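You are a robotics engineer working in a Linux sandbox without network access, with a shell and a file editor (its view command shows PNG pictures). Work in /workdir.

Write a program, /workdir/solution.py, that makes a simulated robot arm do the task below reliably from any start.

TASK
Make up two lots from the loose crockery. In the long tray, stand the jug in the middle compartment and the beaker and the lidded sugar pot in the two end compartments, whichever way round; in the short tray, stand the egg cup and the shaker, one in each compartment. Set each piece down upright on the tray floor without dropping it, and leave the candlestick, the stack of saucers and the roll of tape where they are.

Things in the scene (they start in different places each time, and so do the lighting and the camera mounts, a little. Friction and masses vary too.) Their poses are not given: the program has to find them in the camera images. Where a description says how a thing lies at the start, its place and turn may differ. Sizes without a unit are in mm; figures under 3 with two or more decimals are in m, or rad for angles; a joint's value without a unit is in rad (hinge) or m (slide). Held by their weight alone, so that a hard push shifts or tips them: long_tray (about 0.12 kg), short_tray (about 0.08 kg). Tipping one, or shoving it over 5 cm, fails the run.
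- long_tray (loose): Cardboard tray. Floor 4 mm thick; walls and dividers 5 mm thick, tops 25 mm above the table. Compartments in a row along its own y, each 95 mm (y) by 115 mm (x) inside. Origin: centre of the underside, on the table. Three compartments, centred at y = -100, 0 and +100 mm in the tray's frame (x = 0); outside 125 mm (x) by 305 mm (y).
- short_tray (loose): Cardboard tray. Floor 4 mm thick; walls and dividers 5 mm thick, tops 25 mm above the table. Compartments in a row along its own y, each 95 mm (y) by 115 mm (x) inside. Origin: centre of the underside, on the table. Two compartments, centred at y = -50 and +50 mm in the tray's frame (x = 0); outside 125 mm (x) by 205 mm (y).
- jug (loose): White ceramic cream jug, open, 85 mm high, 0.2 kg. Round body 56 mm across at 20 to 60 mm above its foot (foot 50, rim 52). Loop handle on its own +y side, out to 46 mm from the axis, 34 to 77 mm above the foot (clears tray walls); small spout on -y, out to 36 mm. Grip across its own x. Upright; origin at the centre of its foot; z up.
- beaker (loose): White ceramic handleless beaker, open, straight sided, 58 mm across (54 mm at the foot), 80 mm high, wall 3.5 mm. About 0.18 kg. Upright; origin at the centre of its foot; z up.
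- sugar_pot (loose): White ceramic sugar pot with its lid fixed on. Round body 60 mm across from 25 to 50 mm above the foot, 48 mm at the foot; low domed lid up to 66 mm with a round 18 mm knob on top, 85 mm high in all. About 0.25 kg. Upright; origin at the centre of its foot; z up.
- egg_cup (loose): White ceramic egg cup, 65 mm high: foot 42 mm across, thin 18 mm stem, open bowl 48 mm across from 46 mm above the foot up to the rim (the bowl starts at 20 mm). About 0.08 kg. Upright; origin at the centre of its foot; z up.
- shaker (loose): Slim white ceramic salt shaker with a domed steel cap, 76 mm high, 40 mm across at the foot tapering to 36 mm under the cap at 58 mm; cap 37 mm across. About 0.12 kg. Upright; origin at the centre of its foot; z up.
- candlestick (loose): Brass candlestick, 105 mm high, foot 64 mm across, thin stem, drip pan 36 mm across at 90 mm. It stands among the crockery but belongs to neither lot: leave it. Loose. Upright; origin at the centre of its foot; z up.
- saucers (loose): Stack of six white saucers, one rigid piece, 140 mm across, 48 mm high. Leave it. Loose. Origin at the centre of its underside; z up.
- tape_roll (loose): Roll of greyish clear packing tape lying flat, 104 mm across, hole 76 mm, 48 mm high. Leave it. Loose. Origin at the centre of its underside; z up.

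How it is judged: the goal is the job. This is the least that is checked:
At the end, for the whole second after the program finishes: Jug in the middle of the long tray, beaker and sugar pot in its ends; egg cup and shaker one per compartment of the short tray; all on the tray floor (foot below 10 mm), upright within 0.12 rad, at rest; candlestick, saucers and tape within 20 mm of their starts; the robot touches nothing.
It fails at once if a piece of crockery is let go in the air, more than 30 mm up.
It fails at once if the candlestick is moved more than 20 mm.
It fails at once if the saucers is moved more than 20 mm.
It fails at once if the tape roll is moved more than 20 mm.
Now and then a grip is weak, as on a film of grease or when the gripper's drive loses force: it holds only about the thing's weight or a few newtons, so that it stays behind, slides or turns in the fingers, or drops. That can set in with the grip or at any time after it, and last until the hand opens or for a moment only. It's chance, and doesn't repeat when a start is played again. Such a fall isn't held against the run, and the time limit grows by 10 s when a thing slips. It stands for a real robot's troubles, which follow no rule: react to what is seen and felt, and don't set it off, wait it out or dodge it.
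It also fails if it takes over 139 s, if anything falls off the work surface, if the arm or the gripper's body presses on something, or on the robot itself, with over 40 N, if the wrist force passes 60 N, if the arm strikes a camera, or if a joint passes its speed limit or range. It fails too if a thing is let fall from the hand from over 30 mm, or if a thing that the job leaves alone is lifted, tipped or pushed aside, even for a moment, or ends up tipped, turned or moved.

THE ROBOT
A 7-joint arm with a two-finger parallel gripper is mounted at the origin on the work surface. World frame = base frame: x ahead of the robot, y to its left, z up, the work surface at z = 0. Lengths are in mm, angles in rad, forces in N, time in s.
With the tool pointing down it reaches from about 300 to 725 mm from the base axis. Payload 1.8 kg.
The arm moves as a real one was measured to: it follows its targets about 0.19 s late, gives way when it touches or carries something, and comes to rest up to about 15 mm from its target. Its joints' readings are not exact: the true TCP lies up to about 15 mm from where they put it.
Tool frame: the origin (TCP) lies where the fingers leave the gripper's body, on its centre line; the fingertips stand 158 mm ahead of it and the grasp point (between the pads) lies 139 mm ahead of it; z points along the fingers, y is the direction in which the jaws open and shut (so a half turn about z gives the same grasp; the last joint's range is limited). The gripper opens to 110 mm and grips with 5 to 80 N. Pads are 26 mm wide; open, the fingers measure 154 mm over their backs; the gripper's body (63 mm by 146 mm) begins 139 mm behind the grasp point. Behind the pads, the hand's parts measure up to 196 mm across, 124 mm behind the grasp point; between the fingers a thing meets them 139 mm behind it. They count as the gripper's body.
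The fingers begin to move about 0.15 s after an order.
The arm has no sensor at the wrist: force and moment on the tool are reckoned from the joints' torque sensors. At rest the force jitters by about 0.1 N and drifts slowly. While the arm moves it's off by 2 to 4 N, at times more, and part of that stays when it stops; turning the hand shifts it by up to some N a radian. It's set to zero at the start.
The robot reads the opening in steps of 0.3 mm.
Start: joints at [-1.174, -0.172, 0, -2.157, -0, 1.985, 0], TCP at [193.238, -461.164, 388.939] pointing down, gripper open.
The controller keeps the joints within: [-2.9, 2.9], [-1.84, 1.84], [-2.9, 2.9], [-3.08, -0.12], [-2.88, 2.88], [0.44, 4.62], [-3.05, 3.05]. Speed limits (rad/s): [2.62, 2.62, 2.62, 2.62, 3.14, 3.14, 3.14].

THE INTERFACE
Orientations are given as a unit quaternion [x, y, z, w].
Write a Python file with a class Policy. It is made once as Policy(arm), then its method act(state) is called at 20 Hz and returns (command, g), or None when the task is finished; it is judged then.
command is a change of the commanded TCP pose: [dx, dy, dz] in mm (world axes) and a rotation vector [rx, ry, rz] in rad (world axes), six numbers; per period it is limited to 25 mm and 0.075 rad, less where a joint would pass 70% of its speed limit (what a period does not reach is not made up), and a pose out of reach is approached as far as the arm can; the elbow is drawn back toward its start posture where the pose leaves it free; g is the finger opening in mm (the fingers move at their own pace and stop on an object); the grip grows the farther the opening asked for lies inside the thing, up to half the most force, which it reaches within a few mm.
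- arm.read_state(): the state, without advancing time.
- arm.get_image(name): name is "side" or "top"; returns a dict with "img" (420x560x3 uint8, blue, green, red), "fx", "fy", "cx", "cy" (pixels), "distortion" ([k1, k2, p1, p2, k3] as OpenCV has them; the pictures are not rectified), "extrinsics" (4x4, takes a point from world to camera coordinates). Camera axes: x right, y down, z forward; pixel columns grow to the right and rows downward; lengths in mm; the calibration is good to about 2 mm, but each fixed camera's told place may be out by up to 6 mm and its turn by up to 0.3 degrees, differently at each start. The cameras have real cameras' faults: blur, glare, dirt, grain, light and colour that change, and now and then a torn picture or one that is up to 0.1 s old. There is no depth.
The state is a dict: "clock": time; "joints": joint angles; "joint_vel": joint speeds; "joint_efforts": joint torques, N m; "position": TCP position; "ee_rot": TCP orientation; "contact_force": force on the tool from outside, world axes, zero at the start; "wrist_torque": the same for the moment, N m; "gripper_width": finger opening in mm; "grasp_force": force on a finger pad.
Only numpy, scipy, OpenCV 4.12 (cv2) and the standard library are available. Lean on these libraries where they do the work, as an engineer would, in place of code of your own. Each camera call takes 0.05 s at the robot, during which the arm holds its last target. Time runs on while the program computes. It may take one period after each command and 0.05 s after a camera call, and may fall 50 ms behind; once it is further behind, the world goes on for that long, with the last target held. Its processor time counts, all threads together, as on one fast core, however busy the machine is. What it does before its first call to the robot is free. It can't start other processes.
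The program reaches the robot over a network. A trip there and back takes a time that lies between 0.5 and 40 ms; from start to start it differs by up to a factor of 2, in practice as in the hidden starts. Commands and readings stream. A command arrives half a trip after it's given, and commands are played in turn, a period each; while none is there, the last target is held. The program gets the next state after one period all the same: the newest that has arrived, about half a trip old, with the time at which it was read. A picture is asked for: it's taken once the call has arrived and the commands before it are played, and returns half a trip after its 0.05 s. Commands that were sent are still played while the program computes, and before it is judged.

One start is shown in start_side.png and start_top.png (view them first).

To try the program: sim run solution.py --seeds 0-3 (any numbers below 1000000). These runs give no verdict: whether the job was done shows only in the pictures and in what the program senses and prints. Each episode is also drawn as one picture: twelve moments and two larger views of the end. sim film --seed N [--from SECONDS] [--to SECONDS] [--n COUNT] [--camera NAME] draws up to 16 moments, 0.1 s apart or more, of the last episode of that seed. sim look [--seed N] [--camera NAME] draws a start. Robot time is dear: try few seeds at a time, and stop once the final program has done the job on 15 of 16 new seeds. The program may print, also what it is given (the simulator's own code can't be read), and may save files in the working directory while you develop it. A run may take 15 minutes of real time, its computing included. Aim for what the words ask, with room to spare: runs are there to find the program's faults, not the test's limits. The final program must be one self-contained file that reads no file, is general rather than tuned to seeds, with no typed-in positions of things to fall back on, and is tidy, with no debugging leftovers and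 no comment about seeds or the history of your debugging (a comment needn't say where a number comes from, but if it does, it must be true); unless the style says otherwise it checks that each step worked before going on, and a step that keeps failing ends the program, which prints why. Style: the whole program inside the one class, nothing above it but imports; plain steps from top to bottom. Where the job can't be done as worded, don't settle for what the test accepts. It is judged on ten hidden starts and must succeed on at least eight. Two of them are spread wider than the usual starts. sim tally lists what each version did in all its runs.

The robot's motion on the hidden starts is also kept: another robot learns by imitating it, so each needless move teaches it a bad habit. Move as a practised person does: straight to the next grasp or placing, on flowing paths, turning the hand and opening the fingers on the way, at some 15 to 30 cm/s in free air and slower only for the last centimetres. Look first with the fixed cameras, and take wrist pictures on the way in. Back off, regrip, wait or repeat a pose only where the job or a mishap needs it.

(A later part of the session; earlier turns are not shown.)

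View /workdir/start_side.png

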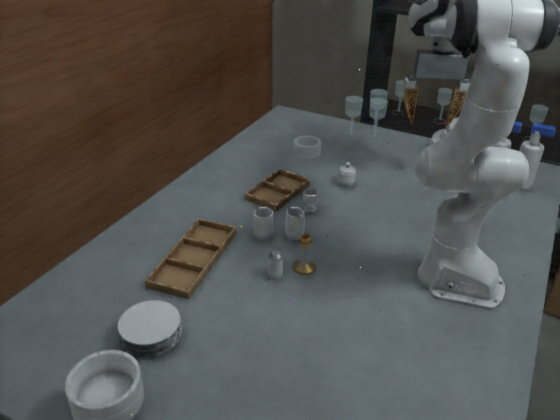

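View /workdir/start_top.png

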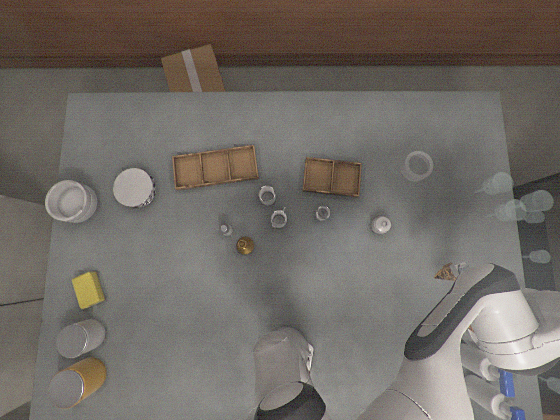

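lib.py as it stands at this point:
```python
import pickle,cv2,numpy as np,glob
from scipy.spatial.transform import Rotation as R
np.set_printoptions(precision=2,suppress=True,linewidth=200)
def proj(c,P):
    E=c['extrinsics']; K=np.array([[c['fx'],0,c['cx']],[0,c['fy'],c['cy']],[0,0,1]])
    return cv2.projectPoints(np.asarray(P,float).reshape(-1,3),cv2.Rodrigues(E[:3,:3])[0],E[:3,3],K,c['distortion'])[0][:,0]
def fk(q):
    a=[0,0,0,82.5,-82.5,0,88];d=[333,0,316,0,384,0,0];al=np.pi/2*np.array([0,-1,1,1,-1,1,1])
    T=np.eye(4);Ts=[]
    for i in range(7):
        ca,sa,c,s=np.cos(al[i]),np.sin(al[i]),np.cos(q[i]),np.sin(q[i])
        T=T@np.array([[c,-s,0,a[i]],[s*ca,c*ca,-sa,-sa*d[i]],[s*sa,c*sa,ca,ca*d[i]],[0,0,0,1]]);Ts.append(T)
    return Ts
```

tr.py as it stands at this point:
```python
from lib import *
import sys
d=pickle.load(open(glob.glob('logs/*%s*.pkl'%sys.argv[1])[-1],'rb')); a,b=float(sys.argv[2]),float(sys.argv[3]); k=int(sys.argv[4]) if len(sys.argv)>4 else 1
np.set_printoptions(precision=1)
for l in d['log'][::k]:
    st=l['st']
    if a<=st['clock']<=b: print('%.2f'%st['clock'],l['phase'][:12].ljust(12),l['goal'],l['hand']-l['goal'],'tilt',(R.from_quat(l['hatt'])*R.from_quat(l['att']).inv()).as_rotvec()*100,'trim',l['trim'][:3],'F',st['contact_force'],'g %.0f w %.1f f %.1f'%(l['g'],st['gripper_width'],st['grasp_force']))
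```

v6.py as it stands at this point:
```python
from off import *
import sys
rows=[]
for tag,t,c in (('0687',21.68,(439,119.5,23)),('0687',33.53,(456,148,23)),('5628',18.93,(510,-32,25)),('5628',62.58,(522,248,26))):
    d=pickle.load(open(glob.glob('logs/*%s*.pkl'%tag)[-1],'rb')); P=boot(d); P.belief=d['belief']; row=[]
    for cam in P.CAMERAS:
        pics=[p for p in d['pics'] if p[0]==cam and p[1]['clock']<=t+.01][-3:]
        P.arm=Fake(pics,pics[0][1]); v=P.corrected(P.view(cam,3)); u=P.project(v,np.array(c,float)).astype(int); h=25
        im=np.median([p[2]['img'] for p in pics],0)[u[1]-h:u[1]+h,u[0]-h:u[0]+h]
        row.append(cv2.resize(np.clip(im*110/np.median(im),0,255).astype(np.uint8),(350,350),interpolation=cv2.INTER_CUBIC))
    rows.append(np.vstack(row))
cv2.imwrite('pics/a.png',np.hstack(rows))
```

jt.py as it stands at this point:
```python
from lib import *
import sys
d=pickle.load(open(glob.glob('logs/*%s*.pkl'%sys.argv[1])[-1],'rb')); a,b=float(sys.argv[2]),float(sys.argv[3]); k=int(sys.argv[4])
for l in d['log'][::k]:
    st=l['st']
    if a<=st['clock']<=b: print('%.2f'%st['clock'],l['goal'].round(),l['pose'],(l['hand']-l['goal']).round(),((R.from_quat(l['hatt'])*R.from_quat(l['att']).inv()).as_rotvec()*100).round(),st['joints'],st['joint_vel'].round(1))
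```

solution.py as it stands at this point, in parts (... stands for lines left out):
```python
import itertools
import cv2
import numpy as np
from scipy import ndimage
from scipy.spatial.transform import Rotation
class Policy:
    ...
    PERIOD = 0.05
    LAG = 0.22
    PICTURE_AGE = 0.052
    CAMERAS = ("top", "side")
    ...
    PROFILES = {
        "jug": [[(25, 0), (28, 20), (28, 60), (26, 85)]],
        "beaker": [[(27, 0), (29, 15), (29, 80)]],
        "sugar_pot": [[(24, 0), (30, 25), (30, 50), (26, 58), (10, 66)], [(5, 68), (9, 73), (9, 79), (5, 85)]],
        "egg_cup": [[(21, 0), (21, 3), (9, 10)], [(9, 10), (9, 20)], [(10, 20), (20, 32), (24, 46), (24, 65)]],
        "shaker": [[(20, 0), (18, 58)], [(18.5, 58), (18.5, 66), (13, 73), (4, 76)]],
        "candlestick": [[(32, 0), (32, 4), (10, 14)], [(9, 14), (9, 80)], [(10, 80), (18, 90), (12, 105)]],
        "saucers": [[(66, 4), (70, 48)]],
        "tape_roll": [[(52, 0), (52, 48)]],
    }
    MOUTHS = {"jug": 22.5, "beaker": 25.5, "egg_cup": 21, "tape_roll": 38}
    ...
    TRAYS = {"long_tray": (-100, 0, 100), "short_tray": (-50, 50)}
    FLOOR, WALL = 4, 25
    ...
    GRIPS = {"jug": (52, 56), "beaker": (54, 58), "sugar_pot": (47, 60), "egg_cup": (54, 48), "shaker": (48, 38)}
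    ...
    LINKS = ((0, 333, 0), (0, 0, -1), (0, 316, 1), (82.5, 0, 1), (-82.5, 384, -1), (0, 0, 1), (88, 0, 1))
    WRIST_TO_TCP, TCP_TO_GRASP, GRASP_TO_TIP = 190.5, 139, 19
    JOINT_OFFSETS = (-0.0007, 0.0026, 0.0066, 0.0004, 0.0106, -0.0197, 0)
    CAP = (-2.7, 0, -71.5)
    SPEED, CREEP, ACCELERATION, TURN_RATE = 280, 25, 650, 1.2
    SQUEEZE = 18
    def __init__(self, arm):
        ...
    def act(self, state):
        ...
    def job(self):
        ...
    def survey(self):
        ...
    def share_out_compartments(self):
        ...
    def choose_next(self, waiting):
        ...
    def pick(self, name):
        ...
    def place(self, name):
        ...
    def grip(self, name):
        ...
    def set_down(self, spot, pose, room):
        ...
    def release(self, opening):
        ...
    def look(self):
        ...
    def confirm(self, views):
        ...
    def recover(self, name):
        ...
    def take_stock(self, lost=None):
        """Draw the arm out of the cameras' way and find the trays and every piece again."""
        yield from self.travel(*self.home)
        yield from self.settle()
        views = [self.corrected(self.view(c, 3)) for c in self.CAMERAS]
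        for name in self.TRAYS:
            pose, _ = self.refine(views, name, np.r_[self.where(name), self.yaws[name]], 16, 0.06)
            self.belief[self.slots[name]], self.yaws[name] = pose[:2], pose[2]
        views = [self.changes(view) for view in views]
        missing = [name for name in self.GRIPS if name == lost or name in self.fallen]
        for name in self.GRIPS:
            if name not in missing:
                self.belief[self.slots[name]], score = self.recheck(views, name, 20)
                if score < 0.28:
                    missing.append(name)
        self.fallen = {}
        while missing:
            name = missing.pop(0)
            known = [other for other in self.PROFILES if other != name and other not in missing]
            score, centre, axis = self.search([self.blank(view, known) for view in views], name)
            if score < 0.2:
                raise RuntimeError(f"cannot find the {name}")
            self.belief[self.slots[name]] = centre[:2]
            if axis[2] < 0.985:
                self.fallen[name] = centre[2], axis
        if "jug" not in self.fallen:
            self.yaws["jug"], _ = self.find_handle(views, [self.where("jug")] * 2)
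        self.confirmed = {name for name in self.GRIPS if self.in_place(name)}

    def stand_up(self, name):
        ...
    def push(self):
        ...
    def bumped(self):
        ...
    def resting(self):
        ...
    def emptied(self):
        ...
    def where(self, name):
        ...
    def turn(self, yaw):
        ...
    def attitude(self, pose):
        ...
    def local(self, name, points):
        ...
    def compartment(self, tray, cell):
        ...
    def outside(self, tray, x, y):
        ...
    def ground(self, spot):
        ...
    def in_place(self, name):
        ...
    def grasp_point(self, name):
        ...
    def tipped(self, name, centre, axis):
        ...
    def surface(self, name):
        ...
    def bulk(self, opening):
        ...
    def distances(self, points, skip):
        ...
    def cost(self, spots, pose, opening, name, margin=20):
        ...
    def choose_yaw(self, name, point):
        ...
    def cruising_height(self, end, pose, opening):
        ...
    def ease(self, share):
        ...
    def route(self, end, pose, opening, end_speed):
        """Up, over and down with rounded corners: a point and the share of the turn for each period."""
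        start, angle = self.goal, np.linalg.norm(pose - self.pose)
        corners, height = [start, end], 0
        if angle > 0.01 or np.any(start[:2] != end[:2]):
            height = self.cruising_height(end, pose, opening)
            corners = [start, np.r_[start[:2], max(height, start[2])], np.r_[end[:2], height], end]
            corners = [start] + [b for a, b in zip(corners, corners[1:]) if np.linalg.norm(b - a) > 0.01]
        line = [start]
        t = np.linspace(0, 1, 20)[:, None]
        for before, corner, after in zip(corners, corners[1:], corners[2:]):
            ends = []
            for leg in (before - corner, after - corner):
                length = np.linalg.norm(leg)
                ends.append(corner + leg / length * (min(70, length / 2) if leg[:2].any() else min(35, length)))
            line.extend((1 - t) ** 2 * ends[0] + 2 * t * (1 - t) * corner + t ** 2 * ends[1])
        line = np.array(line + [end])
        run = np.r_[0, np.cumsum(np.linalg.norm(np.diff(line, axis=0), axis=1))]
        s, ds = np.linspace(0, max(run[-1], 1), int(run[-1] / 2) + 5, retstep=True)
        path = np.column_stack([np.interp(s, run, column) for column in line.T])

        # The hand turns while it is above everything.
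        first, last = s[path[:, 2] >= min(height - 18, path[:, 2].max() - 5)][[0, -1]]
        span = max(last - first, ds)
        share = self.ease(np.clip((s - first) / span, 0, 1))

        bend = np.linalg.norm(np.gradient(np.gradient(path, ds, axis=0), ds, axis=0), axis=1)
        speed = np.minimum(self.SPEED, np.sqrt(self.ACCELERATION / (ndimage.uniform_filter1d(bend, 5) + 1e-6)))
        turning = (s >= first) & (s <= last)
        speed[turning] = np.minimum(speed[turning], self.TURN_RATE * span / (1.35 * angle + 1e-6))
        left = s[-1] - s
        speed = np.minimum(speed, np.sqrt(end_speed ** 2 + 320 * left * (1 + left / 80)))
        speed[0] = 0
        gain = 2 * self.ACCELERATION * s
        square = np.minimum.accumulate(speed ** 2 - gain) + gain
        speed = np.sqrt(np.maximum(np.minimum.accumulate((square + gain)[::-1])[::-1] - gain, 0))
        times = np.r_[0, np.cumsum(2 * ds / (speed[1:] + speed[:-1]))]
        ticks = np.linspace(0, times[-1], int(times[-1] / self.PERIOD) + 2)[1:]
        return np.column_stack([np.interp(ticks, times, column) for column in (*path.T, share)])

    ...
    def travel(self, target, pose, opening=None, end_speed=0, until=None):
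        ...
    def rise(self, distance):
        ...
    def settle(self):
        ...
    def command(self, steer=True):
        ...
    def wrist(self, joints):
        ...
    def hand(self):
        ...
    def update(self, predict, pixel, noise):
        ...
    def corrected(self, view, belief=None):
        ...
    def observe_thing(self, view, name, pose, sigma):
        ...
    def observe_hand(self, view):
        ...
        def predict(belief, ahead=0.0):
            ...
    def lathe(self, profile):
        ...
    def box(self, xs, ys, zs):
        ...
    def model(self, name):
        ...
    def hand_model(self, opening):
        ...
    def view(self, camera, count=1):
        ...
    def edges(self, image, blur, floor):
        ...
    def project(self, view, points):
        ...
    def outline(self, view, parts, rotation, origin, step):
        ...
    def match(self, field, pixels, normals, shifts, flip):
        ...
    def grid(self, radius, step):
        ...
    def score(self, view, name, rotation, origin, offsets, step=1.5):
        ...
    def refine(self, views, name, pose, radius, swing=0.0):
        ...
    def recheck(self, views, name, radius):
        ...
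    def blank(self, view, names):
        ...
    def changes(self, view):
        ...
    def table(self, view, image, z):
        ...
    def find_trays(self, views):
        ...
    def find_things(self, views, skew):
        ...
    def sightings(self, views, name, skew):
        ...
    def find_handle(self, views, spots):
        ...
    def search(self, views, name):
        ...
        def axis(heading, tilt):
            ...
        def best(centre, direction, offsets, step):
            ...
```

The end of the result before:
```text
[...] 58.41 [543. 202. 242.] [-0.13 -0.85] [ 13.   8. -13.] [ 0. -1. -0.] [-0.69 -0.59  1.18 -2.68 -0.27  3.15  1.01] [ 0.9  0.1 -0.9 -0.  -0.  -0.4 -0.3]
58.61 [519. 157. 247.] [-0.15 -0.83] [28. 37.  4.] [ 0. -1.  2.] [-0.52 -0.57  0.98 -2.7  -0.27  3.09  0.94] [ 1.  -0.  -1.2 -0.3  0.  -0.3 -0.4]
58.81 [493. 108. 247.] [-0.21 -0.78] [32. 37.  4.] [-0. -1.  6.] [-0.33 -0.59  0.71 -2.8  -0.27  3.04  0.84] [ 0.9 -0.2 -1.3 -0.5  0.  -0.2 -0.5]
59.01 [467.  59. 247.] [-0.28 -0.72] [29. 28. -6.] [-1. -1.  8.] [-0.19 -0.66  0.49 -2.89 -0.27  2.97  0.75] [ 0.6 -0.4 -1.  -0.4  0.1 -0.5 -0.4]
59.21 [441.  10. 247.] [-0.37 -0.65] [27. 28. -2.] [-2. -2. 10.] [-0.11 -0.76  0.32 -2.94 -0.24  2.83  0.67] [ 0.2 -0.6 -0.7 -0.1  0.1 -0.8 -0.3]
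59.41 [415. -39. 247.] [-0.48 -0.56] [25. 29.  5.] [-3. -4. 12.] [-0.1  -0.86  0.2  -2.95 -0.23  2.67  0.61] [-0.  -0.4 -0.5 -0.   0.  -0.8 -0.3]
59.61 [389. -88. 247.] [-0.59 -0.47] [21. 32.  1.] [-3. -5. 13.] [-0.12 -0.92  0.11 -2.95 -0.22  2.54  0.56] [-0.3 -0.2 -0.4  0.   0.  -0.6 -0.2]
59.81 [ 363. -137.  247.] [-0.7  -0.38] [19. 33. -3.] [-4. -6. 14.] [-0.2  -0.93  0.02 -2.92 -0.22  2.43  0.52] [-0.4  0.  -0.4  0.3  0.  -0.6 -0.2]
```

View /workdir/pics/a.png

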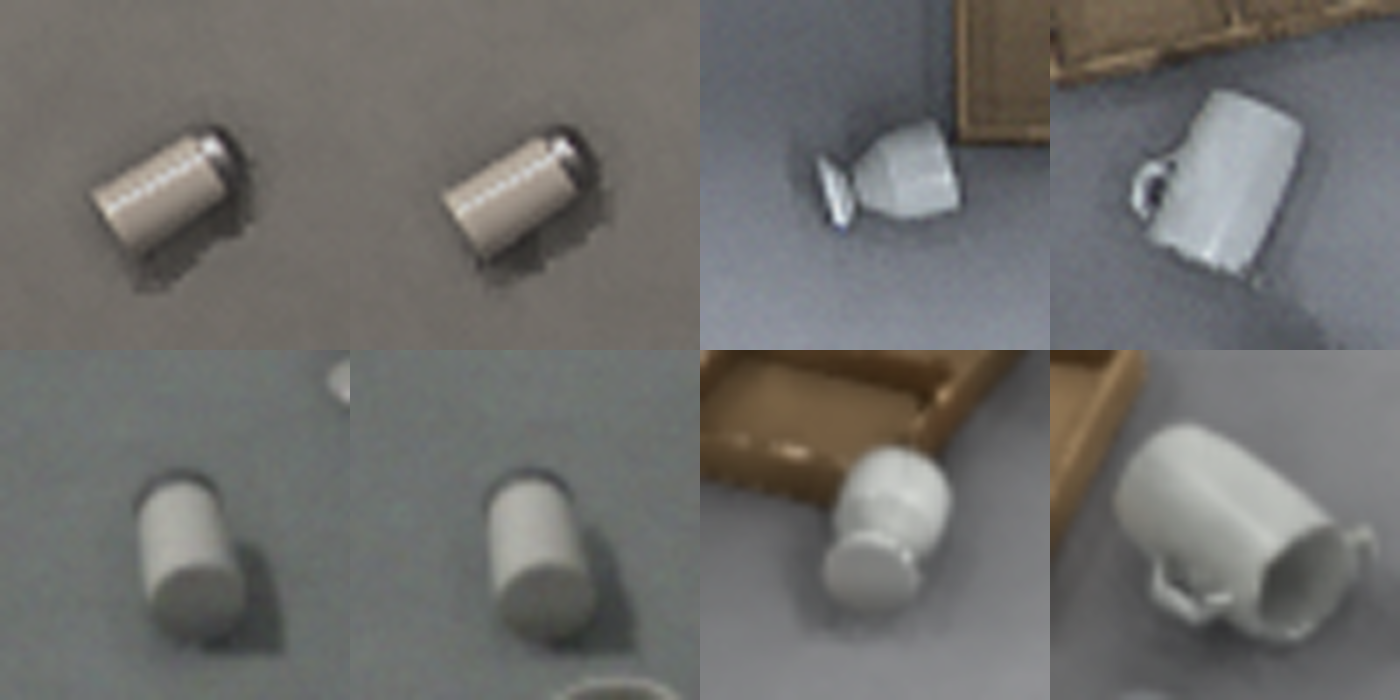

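```bash
cd /workdir; python3 - <<'E'
s=open('solution.py').read()
def sub(a,b):
    global s
    assert a in s,a
    s=s.replace(a,b)
sub("self.TURN_RATE * span / (1.35 * angle + 1e-6))","rate * span / (1.35 * angle + 1e-6))")
sub("        turning = (s","        rate = self.TURN_RATE * (0.6 if pose[1] or self.pose[1] else 1)\n        turning = (s")
sub("        yield from self.travel(*self.home)\n        yield from self.settle()\n",
"""        if self.pose[1]:
            yield from self.travel(np.r_[self.goal[:2], self.home[0][2]], self.pose * [1, 0])
        yield from self.travel(*self.home)
        yield from self.settle()
""")
open('solution.py','w').write(s)
E
cat > mkd.py <<'E'
exec(open('mk.py').read())
s+='''
def job(s):
    s.survey(); s.share_out_compartments(); rng=np.random.default_rng(int(abs(s.where('jug')[0])*1000)); left=list(s.GRIPS); s.truth={}
    while left:
        name=s.choose_next(left) if False else min(left,key=lambda n:np.linalg.norm(s.where(n)-s.goal[:2])); left.remove(name)
        if not (yield from s.pick(name)): continue
        mode='tray' if rng.random()<.5 else 'table'
        for _ in range(800):
            yaw=s.pose[0]+rng.uniform(-1.2,1.2); lean=rng.choice([-.8,.8])
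            if mode=='table': xy=np.array([rng.uniform(400,560),rng.uniform(-330,330)]); g=0
            else: xy=s.compartment(*s.places[name])+rng.uniform(-35,35,2); g=20
            z=g+6-s.attitude((yaw,lean)).apply(s.load)[:,2].min()
            w=xy+330*np.sin(lean)*np.array([np.cos(yaw),np.sin(yaw)])
            if np.hypot(*w)>460 and s.cost(np.r_[xy,z],(yaw,lean),100,name,55 if mode=='table' else 15)<130: break
        else:
            yield from s.place(name); continue
        yield from s.travel(np.r_[xy,z],(yaw,lean)); yield from s.settle()
        u=np.sign(lean)*np.array([np.cos(yaw),np.sin(yaw),0]); s.note('TOPPLE',name,mode,xy,u)
        yield from s.release(100)
        s.belief[s.slots[name]]=xy+u[:2]*15; s.fallen[name]=(45,u)
        for _ in range(5): yield s.command()
        yield from s.travel(np.r_[s.goal[:2],170],s.pose*[1,0])
    yield from s.travel(*s.home); yield from s.settle()
    [s.view(c,3) for c in s.CAMERAS]
    yield s.command()
Policy.job=job
'''
open('devd.py','w').write(s)
E
python3 mkd.py; mkdir -p old; mv logs/* old/; sim run devd.py --seeds 22-25 | grep -v "pick\|drawn" | cut -c1-170; mkdir -p fall; mv logs/* fall/; mv old/* logs/
cat > v7.py <<'E'
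from lib import *
rows=[]
for f in sorted(glob.glob('fall/*.pkl')):
    d=pickle.load(open(f,'rb')); a=np.median([p[2]['img'] for p in d['pics'][-6:-3]],0)[110:280,140:430]; b=np.median([p[2]['img'] for p in d['pics'][-3:]],0)[130:330,150:370]
    n=lambda im,w:cv2.resize(np.clip(im*110/np.median(im),0,255).astype(np.uint8),(w,510),interpolation=cv2.INTER_CUBIC)
    rows.append(np.hstack([n(a,870),n(b,561)])); print(f)
cv2.imwrite('pics/a.png',np.vstack(rows))
E
python3 v7.py
```

View /workdir/pics/a.png

```text
seed 22: ran (53.04 s, 1.45 s of it while the program computed)
  peaks (forces smoothed over 0.04 s; joint_speed as a share of its limit): {'wrist_N': 6.95, 'joint_speed': 0.66}
  printed:
    8.78 TOPPLE jug table [553.88 216.15] [-0.64  0.77 -0.  ]
    22.84 TOPPLE beaker tray [643.13 -88.11] [ 0.08  1.   -0.  ]
    32.35 TOPPLE sugar_pot table [447.82 -87.22] [-0.29 -0.96  0.  ]
    43.66 TOPPLE shaker tray [715.08 140.67] [-0.46 -0.89  0.  ]
    LOG 225760_9262
seed 23: ran (50.73 s, 1.36 s of it while the program computed)
  peaks (forces smoothed over 0.04 s; joint_speed as a share of its limit): {'wrist_N': 4.24, 'joint_speed': 0.67}
  printed:
    7.63 TOPPLE beaker table [ 418.03 -314.31] [-0.19 -0.98  0.  ]
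    16.19 TOPPLE egg_cup tray [ 607.22 -293.7 ] [-0.6  0.8 -0. ]
    25.20 TOPPLE sugar_pot table [ 482.31 -132.13] [-0.01 -1.    0.  ]
    33.65 TOPPLE jug tray [635.53 167.2 ] [ 0.14 -0.99  0.  ]
    42.81 TOPPLE shaker tray [ 635.04 -184.72] [ 0.06  1.   -0.  ]
    LOG 225746_8797
seed 24: ran (55.79 s, 1.47 s of it while the program computed)
  peaks (forces smoothed over 0.04 s; joint_speed as a share of its limit): {'wrist_N': 4.83, 'joint_speed': 0.71}
  printed:
    8.85 TOPPLE shaker tray [614.41 337.36] [-0.73  0.68 -0.  ]
    18.96 TOPPLE jug tray [ 652.64 -231.03] [-0.83  0.55 -0.  ]
    28.31 TOPPLE egg_cup tray [570.22 239.27] [-0.45  0.89 -0.  ]
    37.87 TOPPLE beaker table [ 449.72 -145.69] [ 0.75 -0.66  0.  ]
    47.92 TOPPLE sugar_pot tray [ 633.91 -350.16] [ 0.18  0.98 -0.  ]
    LOG 225763_6324
seed 25: ran (53.76 s, 1.62 s of it while the program computed)
  peaks (forces smoothed over 0.04 s; joint_speed as a share of its limit): {'wrist_N': 3.84, 'joint_speed': 0.47}
  printed:
    8.53 TOPPLE jug table [ 538.26 -309.3 ] [-0.95 -0.3   0.  ]
    18.24 TOPPLE shaker table [ 499.6  -142.88] [-0.12 -0.99  0.  ]
    27.50 TOPPLE egg_cup table [449.41  14.76] [ 0.73 -0.68  0.  ]
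    35.90 TOPPLE beaker table [411.2 321.4] [ 0.75 -0.66  0.  ]
    44.67 TOPPLE sugar_pot tray [656.13 264.66] [-0.13 -0.99  0.  ]
    LOG 225762_1790
4 run
fall/225746_8797.pkl
fall/225760_9262.pkl
fall/225762_1790.pkl
fall/225763_6324.pkl
```

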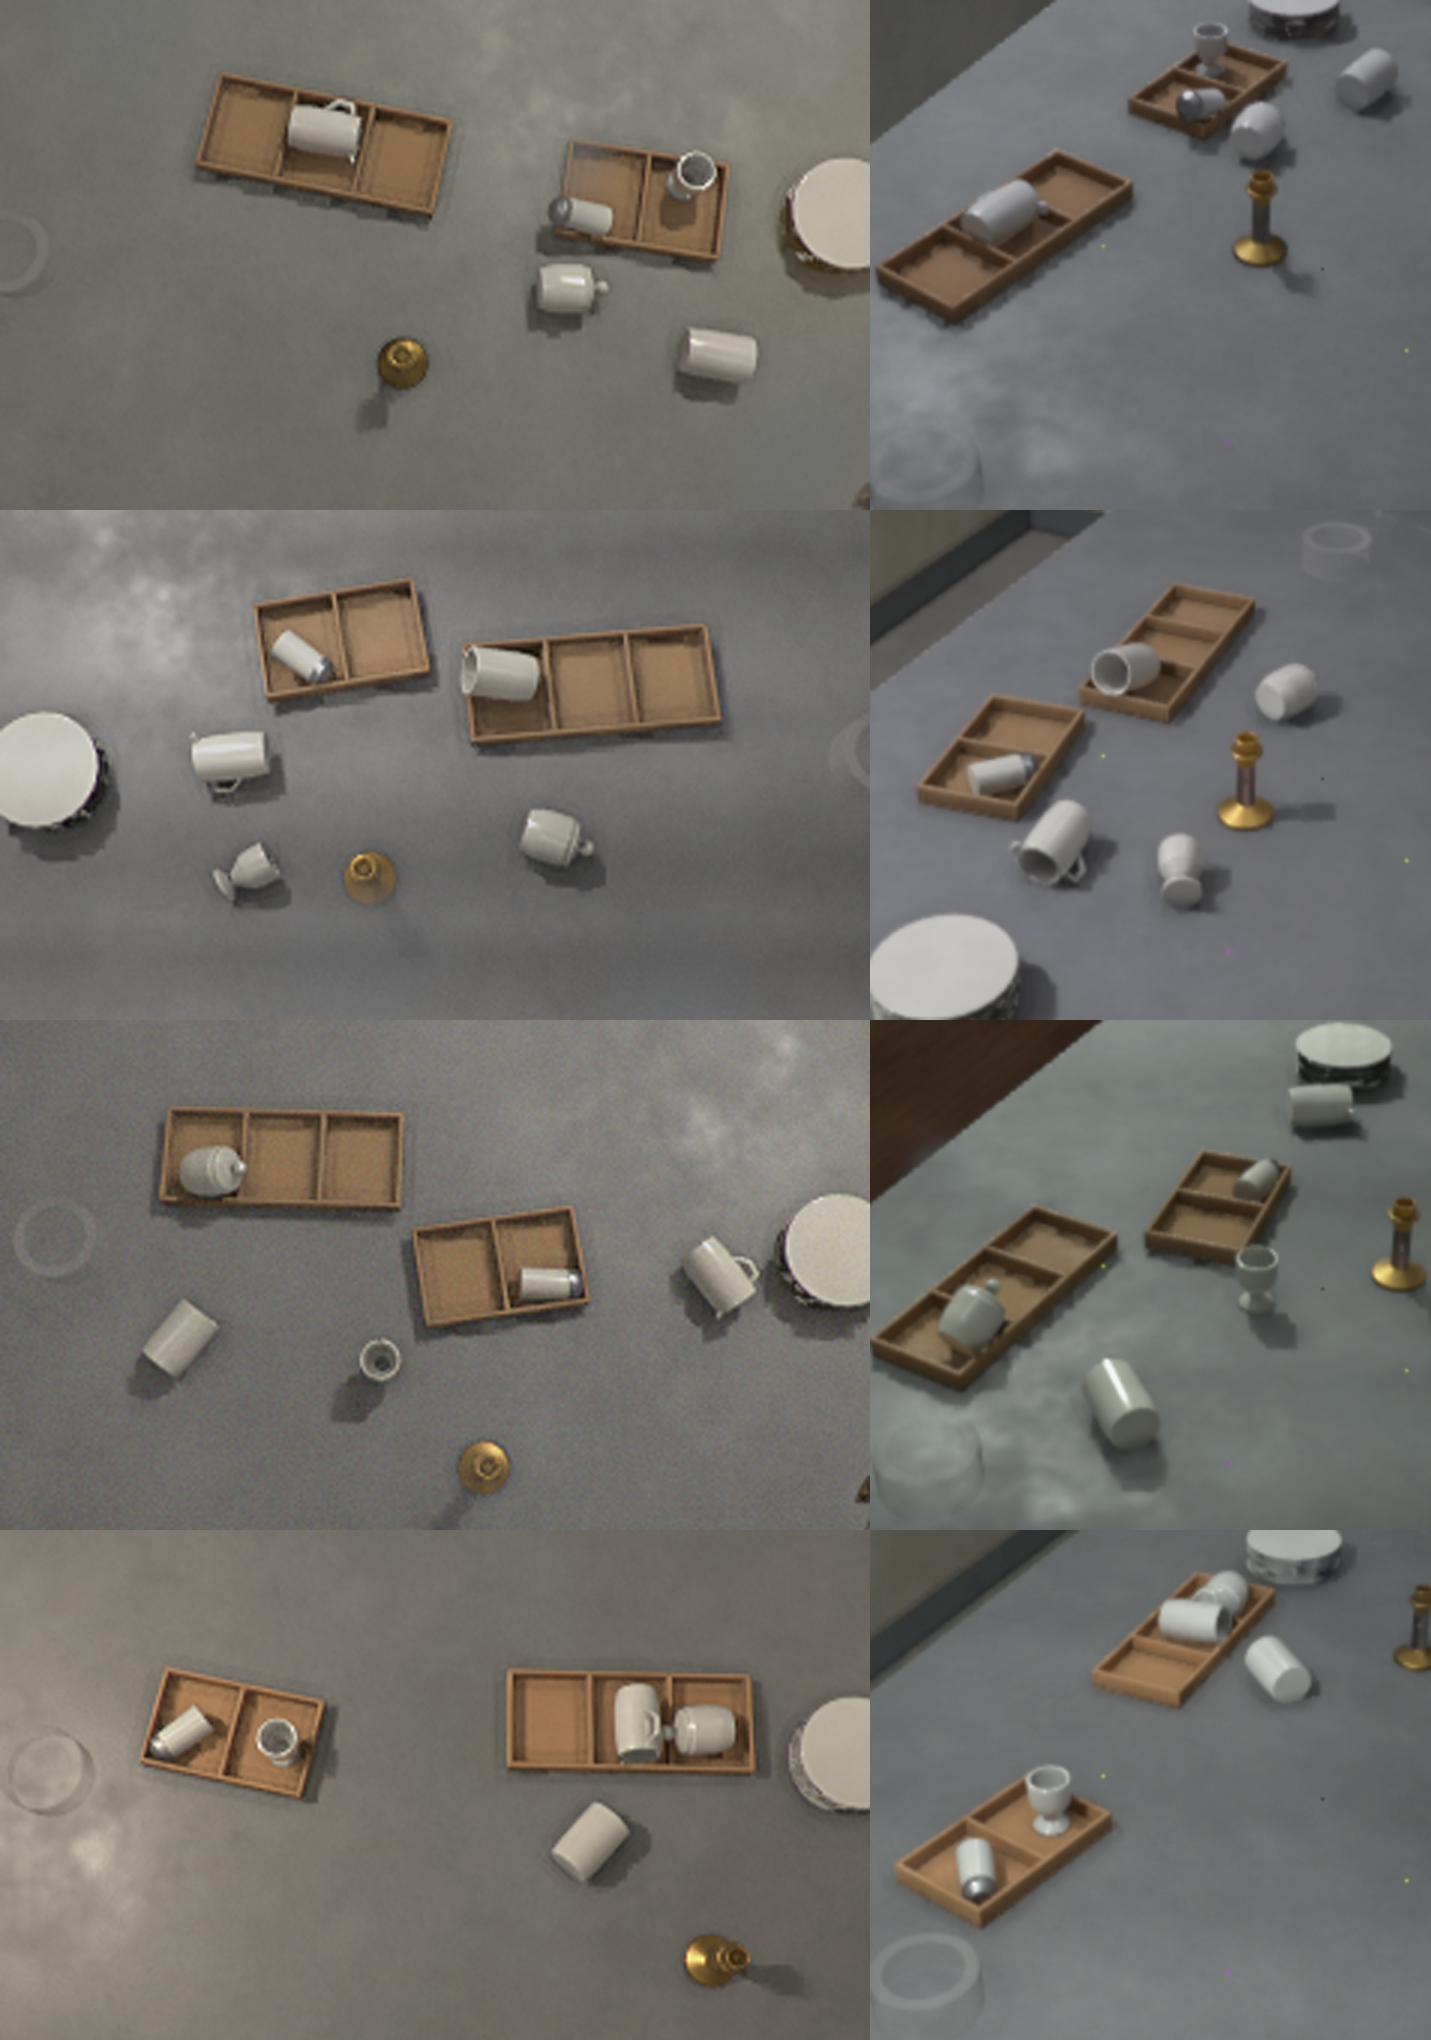

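```bash
cd /workdir; python3 - <<'E'
import pickle
d=pickle.load(open('fall/225760_9262.pkl','rb')); print('\n'.join(d['ev'][:7]))
E
sed -i "s#glob.glob('logs/\*%s#glob.glob('*/*%s#" tr.py jt.py; python3 tr.py 760_9262 12 18 2 | cut -c1-175
```

```text
4.53 pick jug -> True hand [ 346.76 -282.97   51.8 ] err [ 1.06 -0.58 -0.2 ] w 51.41 F 39.97 0
8.78 TOPPLE jug table [553.88 216.15] [-0.64  0.77 -0.  ]
15.83 pick egg_cup -> False hand [400.39 163.45  53.61] err [ -1.24 -10.56  -0.39] w 71.81 F 1.92 0
19.39 pick beaker -> True hand [470.57 -19.18  53.46] err [  1.89 -10.51  -0.54] w 55.76 F 40.29 0
22.84 TOPPLE beaker tray [643.13 -88.11] [ 0.08  1.   -0.  ]
29.10 pick sugar_pot -> True hand [ 396.58 -221.36   46.49] err [  0.64 -11.32  -0.51] w 56.58 F 39.99 0
32.35 TOPPLE sugar_pot table [447.82 -87.22] [-0.29 -0.96  0.  ]
12.03 pick:egg_cup [542.4 213.  167. ] [ 7.5 -8.5  3.8] tilt [ 2.2  1.6 -2.3] trim [12.7 17.  -1.6] F [-1.2 -2.7  1.4] g 100 w 100.1 f 0.0
12.13 pick:egg_cup [528.1 209.  163.2] [21.7 -5.1  5. ] tilt [ 1.7  1.8 -2.2] trim [10.3 16.9 -0.9] F [-0.6 -1.7  1. ] g 100 w 100.1 f 0.0
12.23 pick:egg_cup [508.1 203.5 158. ] [39.3 -3.1  9. ] tilt [ 0.5  1.7 -2.2] trim [ 6.3 15.8 -0.4] F [ 0.7 -0.2  0.8] g 74 w 100.1 f 0.0
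12.33 pick:egg_cup [483.3 196.6 151.4] [53.3 -0.8 14.6] tilt [-0.6  2.1 -2.5] trim [ 2.5 13.5 -0.8] F [ 1.5 -0.5  0.2] g 74 w 100.1 f 0.0
12.43 pick:egg_cup [457.9 189.6 144.6] [62.2  0.4 21.1] tilt [-1.5  1.8 -2.9] trim [ 0.1 10.9 -2.6] F [ 2.6 -1.   0.7] g 74 w 80.0 f 0.0
12.53 pick:egg_cup [433.7 182.9 135.3] [63.7  1.3 29.2] tilt [-1.9  1.5 -3. ] trim [-0.8  9.1 -5.3] F [ 1.2 -1.3  1.5] g 74 w 74.8 f 0.0
12.63 pick:egg_cup [415.7 177.9 123.6] [53.4 -0.7 34.5] tilt [-1.8  2.3 -2.5] trim [-0.8  8.1 -6.7] F [ 1.3 -0.3  3. ] g 74 w 74.0 f 0.0
12.73 pick:egg_cup [405.6 175.1 111. ] [34.8 -2.9 33.9] tilt [-0.6  3.7 -2. ] trim [-0.3  7.8 -6.5] F [ 0.6 -0.   1.2] g 74 w 74.0 f 0.0
12.83 pick:egg_cup [401.7 174.   97.2] [15.3 -7.4 31.1] tilt [ 0.1  4.5 -1.8] trim [ 0.1  7.9 -5.1] F [-0.6  0.1  0.8] g 74 w 74.0 f 0.0
12.93 pick:egg_cup [401.6 174.   84.5] [  0.6 -14.3  28.3] tilt [-0.3  4.3 -1.8] trim [ 1.3  8.5 -4.5] F [-1.7  0.6  1. ] g 74 w 74.0 f 0.0
13.03 pick:egg_cup [401.6 174.   74.5] [ -6.  -19.7  25.6] tilt [-1.1  3.1 -1.6] trim [ 3.9  9.6 -3.9] F [-1.4 -0.3  0.6] g 74 w 74.0 f 0.0
13.13 pick:egg_cup [401.6 174.   66.8] [ -7.2 -22.7  23.3] tilt [-1.2  1.9 -1.1] trim [ 5.9 11.3 -3. ] F [-1.8 -0.   1.6] g 74 w 74.0 f 0.0
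13.23 pick:egg_cup [401.6 174.   61.1] [ -5.8 -24.6  21. ] tilt [-1.5  1.2 -0.7] trim [ 6.9 13.2 -2.8] F [-3.3 -0.9  6.9] g 74 w 74.0 f 4.1
13.33 pick:egg_cup [401.6 174.   57.2] [  1.6 -24.3  21.6] tilt [-1.6 -0.4 -0.6] trim [ 5.  15.2 -3.3] F [-0.  -0.3  6.4] g 74 w 74.0 f 4.5
13.43 pick:egg_cup [401.6 174.   55.2] [  2.9 -23.3  18.1] tilt [-1.4 -0.1 -0.6] trim [ 3.  16.5 -4.2] F [-0.1 -0.7  2.3] g 74 w 74.0 f 3.4
13.53 pick:egg_cup [401.6 174.   54. ] [ -0.  -20.3  12.6] tilt [-0.7  1.1 -0.6] trim [ 3.3 16.9 -5.3] F [ 0.7 -0.9  2.1] g 74 w 74.0 f 3.1
13.63 pick:egg_cup [401.6 174.   54. ] [ -2.5 -17.    7. ] tilt [ 0.   2.  -0.5] trim [ 4.6 17.  -6.4] F [-0.1 -1.1  1.9] g 74 w 74.0 f 3.0
13.73 pick:egg_cup [401.6 174.   54. ] [ -3.4 -14.8   3.4] tilt [ 0.3  2.2 -0.4] trim [ 5.8 17.  -6.7] F [-0.5 -0.8  1.7] g 74 w 74.0 f 2.8
13.83 pick:egg_cup [401.6 174.   54. ] [ -2.7 -13.9   1.4] tilt [ 0.4  2.  -0.4] trim [ 6.4 17.  -6.6] F [-1.3 -0.2  1.7] g 74 w 74.0 f 2.8
13.93 pick:egg_cup [401.6 174.   54. ] [ -1.6 -13.5   0.3] tilt [ 0.4  1.8 -0.4] trim [ 6.5 17.  -6.2] F [-1.5 -0.   1.8] g 74 w 74.0 f 2.7
14.03 pick:egg_cup [401.6 174.   54. ] [ -1.  -13.2  -0.4] tilt [ 0.6  1.8 -0.4] trim [ 6.4 17.  -5.8] F [-1.8 -0.2  1.6] g 74 w 74.0 f 2.7
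14.13 pick:egg_cup [401.6 174.   54. ] [ -0.6 -12.8  -0.6] tilt [ 0.8  1.8 -0.5] trim [ 6.4 17.  -5.8] F [-1.8 -0.5  1.7] g 62 w 74.0 f 2.8
14.23 pick:egg_cup [401.6 174.   54. ] [ -0.5 -12.5  -0.4] tilt [ 0.9  1.8 -0.5] trim [ 6.4 17.  -5.8] F [-1.8 -0.5  1.5] g 50 w 74.0 f 2.7
14.33 pick:egg_cup [401.6 174.   54. ] [ -0.4 -12.1  -0.1] tilt [ 1.   1.8 -0.5] trim [ 6.4 17.  -5.8] F [-1.9 -0.9  1.4] g 38 w 65.0 f 2.7
14.43 pick:egg_cup [401.6 174.   54. ] [ -0.2 -11.9   0.2] tilt [ 1.   1.7 -0.5] trim [ 6.4 17.  -5.8] F [-1.8 -1.1  0.9] g 30 w 53.3 f 2.5
14.53 pick:egg_cup [401.6 174.   54. ] [ -0.2 -11.7   0.4] tilt [ 1.   1.7 -0.4] trim [ 6.4 17.  -5.8] F [-1.7 -0.9  1. ] g 30 w 41.3 f 2.5
14.63 pick:egg_cup [401.6 174.   54. ] [ -0.3 -11.5   0.4] tilt [ 1.   1.8 -0.4] trim [ 6.4 17.  -5.8] F [-1.6 -1.1  0.7] g 30 w 31.8 f 2.3
14.73 pick:egg_cup [401.6 174.   54. ] [ -0.4 -11.4   0.4] tilt [ 1.1  1.8 -0.4] trim [ 6.4 17.  -5.8] F [-1.6 -1.2  0.9] g 30 w 30.2 f 2.3
14.83 pick:egg_cup [401.6 174.   54. ] [ -0.4 -11.3   0.3] tilt [ 1.1  1.8 -0.4] trim [ 6.4 17.  -5.8] F [-1.6 -1.4  0.8] g 30 w 29.9 f 2.2
14.93 pick:egg_cup [401.6 174.   54. ] [ -0.4 -11.2   0.3] tilt [ 1.2  1.9 -0.5] trim [ 6.4 17.  -5.8] F [-1.7 -1.6  0.8] g 30 w 29.9 f 2.2
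15.03 pick:egg_cup [401.6 174.   54. ] [ -0.4 -11.1   0.2] tilt [ 1.2  1.9 -0.5] trim [ 6.4 17.  -5.8] F [-1.6 -1.4  0.9] g 30 w 29.9 f 2.2
15.13 pick:egg_cup [401.6 174.   54. ] [ -0.4 -11.    0.1] tilt [ 1.3  1.9 -0.5] trim [ 6.4 17.  -5.8] F [-1.5 -1.5  1. ] g 30 w 29.9 f 2.2
15.23 pick:egg_cup [401.6 174.   54. ] [ -0.4 -10.9   0.1] tilt [ 1.3  1.9 -0.5] trim [ 6.4 17.  -5.8] F [-1.5 -1.7  0.9] g 30 w 29.9 f 2.2
15.33 pick:egg_cup [401.6 174.   54. ] [ -0.8 -10.8   0.4] tilt [ 1.1  1.9 -0.2] trim [ 6.4 17.  -5.8] F [-1.5 -1.6  0.9] g 30 w 29.9 f 2.2
15.53 pick:egg_cup [401.6 174.   54. ] [ -0.9 -10.6   0.3] tilt [ 1.2  1.9 -0.2] trim [ 6.4 17.  -5.8] F [-1.6 -1.7  0.9] g 74 w 29.9 f 2.2
15.63 pick:egg_cup [401.6 174.   54. ] [ -0.8 -10.5   0.2] tilt [ 1.3  1.9 -0.3] trim [ 6.4 17.  -5.8] F [-1.6 -1.6  1. ] g 74 w 29.9 f 2.2
15.73 pick:egg_cup [401.6 174.   54. ] [ -1.  -10.6  -0.1] tilt [ 1.3  2.  -0.4] trim [ 6.4 17.  -5.8] F [-1.8 -1.5  0.9] g 74 w 56.0 f 2.1
15.83 pick:beaker  [401.6 174.   55.2] [ -1.2 -10.6  -1.6] tilt [ 1.4  2.1 -0.4] trim [ 6.5 17.  -5.7] F [-1.5 -1.7  1.1] g 74 w 71.8 f 1.9
15.93 pick:beaker  [401.6 174.   61.1] [ -1.2 -10.5  -7.6] tilt [ 1.4  2.2 -0.4] trim [ 6.8 17.  -5.5] F [-1.3 -1.6  1.1] g 74 w 73.7 f 0.8
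16.03 pick:beaker  [401.6 174.   73.6] [ -1.  -10.6 -19.9] tilt [ 1.4  2.1 -0.4] trim [ 6.9 17.  -5.1] F [-1.2 -1.6  0.9] g 74 w 74.0 f 0.1
16.13 pick:beaker  [401.6 174.   92.5] [ -0.6 -10.3 -37.9] tilt [ 1.5  1.9 -0.5] trim [ 6.9 17.  -5. ] F [-1.4 -1.6 -0.3] g 74 w 74.0 f 0.1
16.23 pick:beaker  [401.6 174.  113.9] [  1.4 -10.6 -54.9] tilt [ 1.4  1.4 -0.5] trim [ 6.2 17.  -4.9] F [-0.9 -0.7 -2.6] g 74 w 74.0 f 0.1
16.33 pick:beaker  [402.  172.9 129.4] [  2.9 -10.9 -58.8] tilt [ 0.7  1.3 -0.6] trim [ 4.9 17.  -4.9] F [ 0.3 -0.6 -2.2] g 74 w 74.0 f 0.0
16.43 pick:beaker  [404.3 166.7 140.4] [  3.   -5.7 -51.4] tilt [-0.  1. -1.] trim [ 3.1 17.  -4.8] F [-0.5  0.1 -2. ] g 74 w 74.0 f 0.0
16.53 pick:beaker  [408.9 154.2 148.8] [  0.4   6.  -39.6] tilt [-0.5  0.2 -1.5] trim [ 0.4 17.  -3.2] F [-0.5  0.4 -0.3] g 74 w 74.0 f 0.0
16.63 pick:beaker  [416.2 134.4 154.2] [ -6.1  22.  -27.7] tilt [-0.9 -0.5 -1.7] trim [-1.4 16.4  1.3] F [-1.3  1.2  0.4] g 84 w 74.0 f 0.0
16.73 pick:beaker  [425.4 109.1 156. ] [-15.2  37.4 -16.3] tilt [-1.  -0.7 -1.8] trim [-0.6 12.2  4.3] F [-0.7  0.6  0.2] g 84 w 74.0 f 0.0
16.83 pick:beaker  [434.9  83.3 156. ] [-22.7  46.9  -5.9] tilt [-0.6 -0.3 -2. ] trim [1.8 7.1 3.6] F [-2.1  2.9  0.8] g 84 w 80.0 f 0.0
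16.93 pick:beaker  [444.4  57.5 156. ] [-26.6  50.7   1.8] tilt [ 0.7  0.2 -2.4] trim [3.9 4.1 0.6] F [-0.8  2.2  0.8] g 84 w 83.5 f 0.0
17.03 pick:beaker  [453.7  32.1 154.4] [-27.1  46.9   7.6] tilt [ 1.3  0.2 -2.7] trim [ 5.4  3.  -2.4] F [-2.4  0.7  0.4] g 84 w 84.0 f 0.0
17.13 pick:beaker  [461.1  11.9 149.2] [-25.2  35.1  13.4] tilt [ 1.3  0.2 -3.1] trim [ 6.6  3.  -4.2] F [-0.5 -0.2  1.7] g 84 w 84.0 f 0.0
17.23 pick:beaker  [465.8  -0.9 140.9] [-22.6  18.7  18.8] tilt [ 1.1  0.8 -3.3] trim [ 7.1  3.8 -4.9] F [-1.4 -0.7  1.6] g 84 w 84.0 f 0.0
17.33 pick:beaker  [468.2  -7.4 130. ] [-19.4   2.   23.8] tilt [ 1.1  1.9 -3.5] trim [ 7.5  5.5 -5.8] F [-0.2 -0.9  1.9] g 84 w 84.0 f 0.0
17.43 pick:beaker  [468.7  -8.7 114.8] [-14.3 -11.9  30.3] tilt [ 1.1  2.4 -3.6] trim [ 8.1  7.2 -7.3] F [ 0.  -0.3  1.3] g 84 w 84.0 f 0.0
17.53 pick:beaker  [468.7  -8.7  98.5] [ -9.6 -19.   35. ] tilt [ 1.1  2.5 -3.5] trim [ 8.7  8.5 -7.4] F [-1.3 -1.6  1.5] g 84 w 84.0 f 0.0
17.63 pick:beaker  [468.7  -8.7  85.4] [ -5.6 -20.2  34.2] tilt [ 1.   2.6 -3.3] trim [ 8.3 10.  -5.5] F [-0.4 -0.9  1.9] g 84 w 84.0 f 0.0
17.73 pick:beaker  [468.7  -8.7  75.1] [ -2.7 -19.7  29.1] tilt [ 1.   2.7 -2.9] trim [ 7.7 11.9 -4.4] F [ 0.1 -0.5  1.3] g 84 w 84.0 f 0.0
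17.83 pick:beaker  [468.7  -8.7  67.1] [ -1.7 -18.5  22.5] tilt [ 1.1  2.9 -2.5] trim [ 7.3 13.9 -4.1] F [-0.2 -0.7  2. ] g 84 w 84.0 f 0.0
17.93 pick:beaker  [468.7  -8.7  61.3] [ -1.7 -16.7  16.5] tilt [ 1.1  2.9 -2. ] trim [ 7.5 15.9 -4. ] F [-0.9  0.2  1.2] g 84 w 84.0 f 0.0
```

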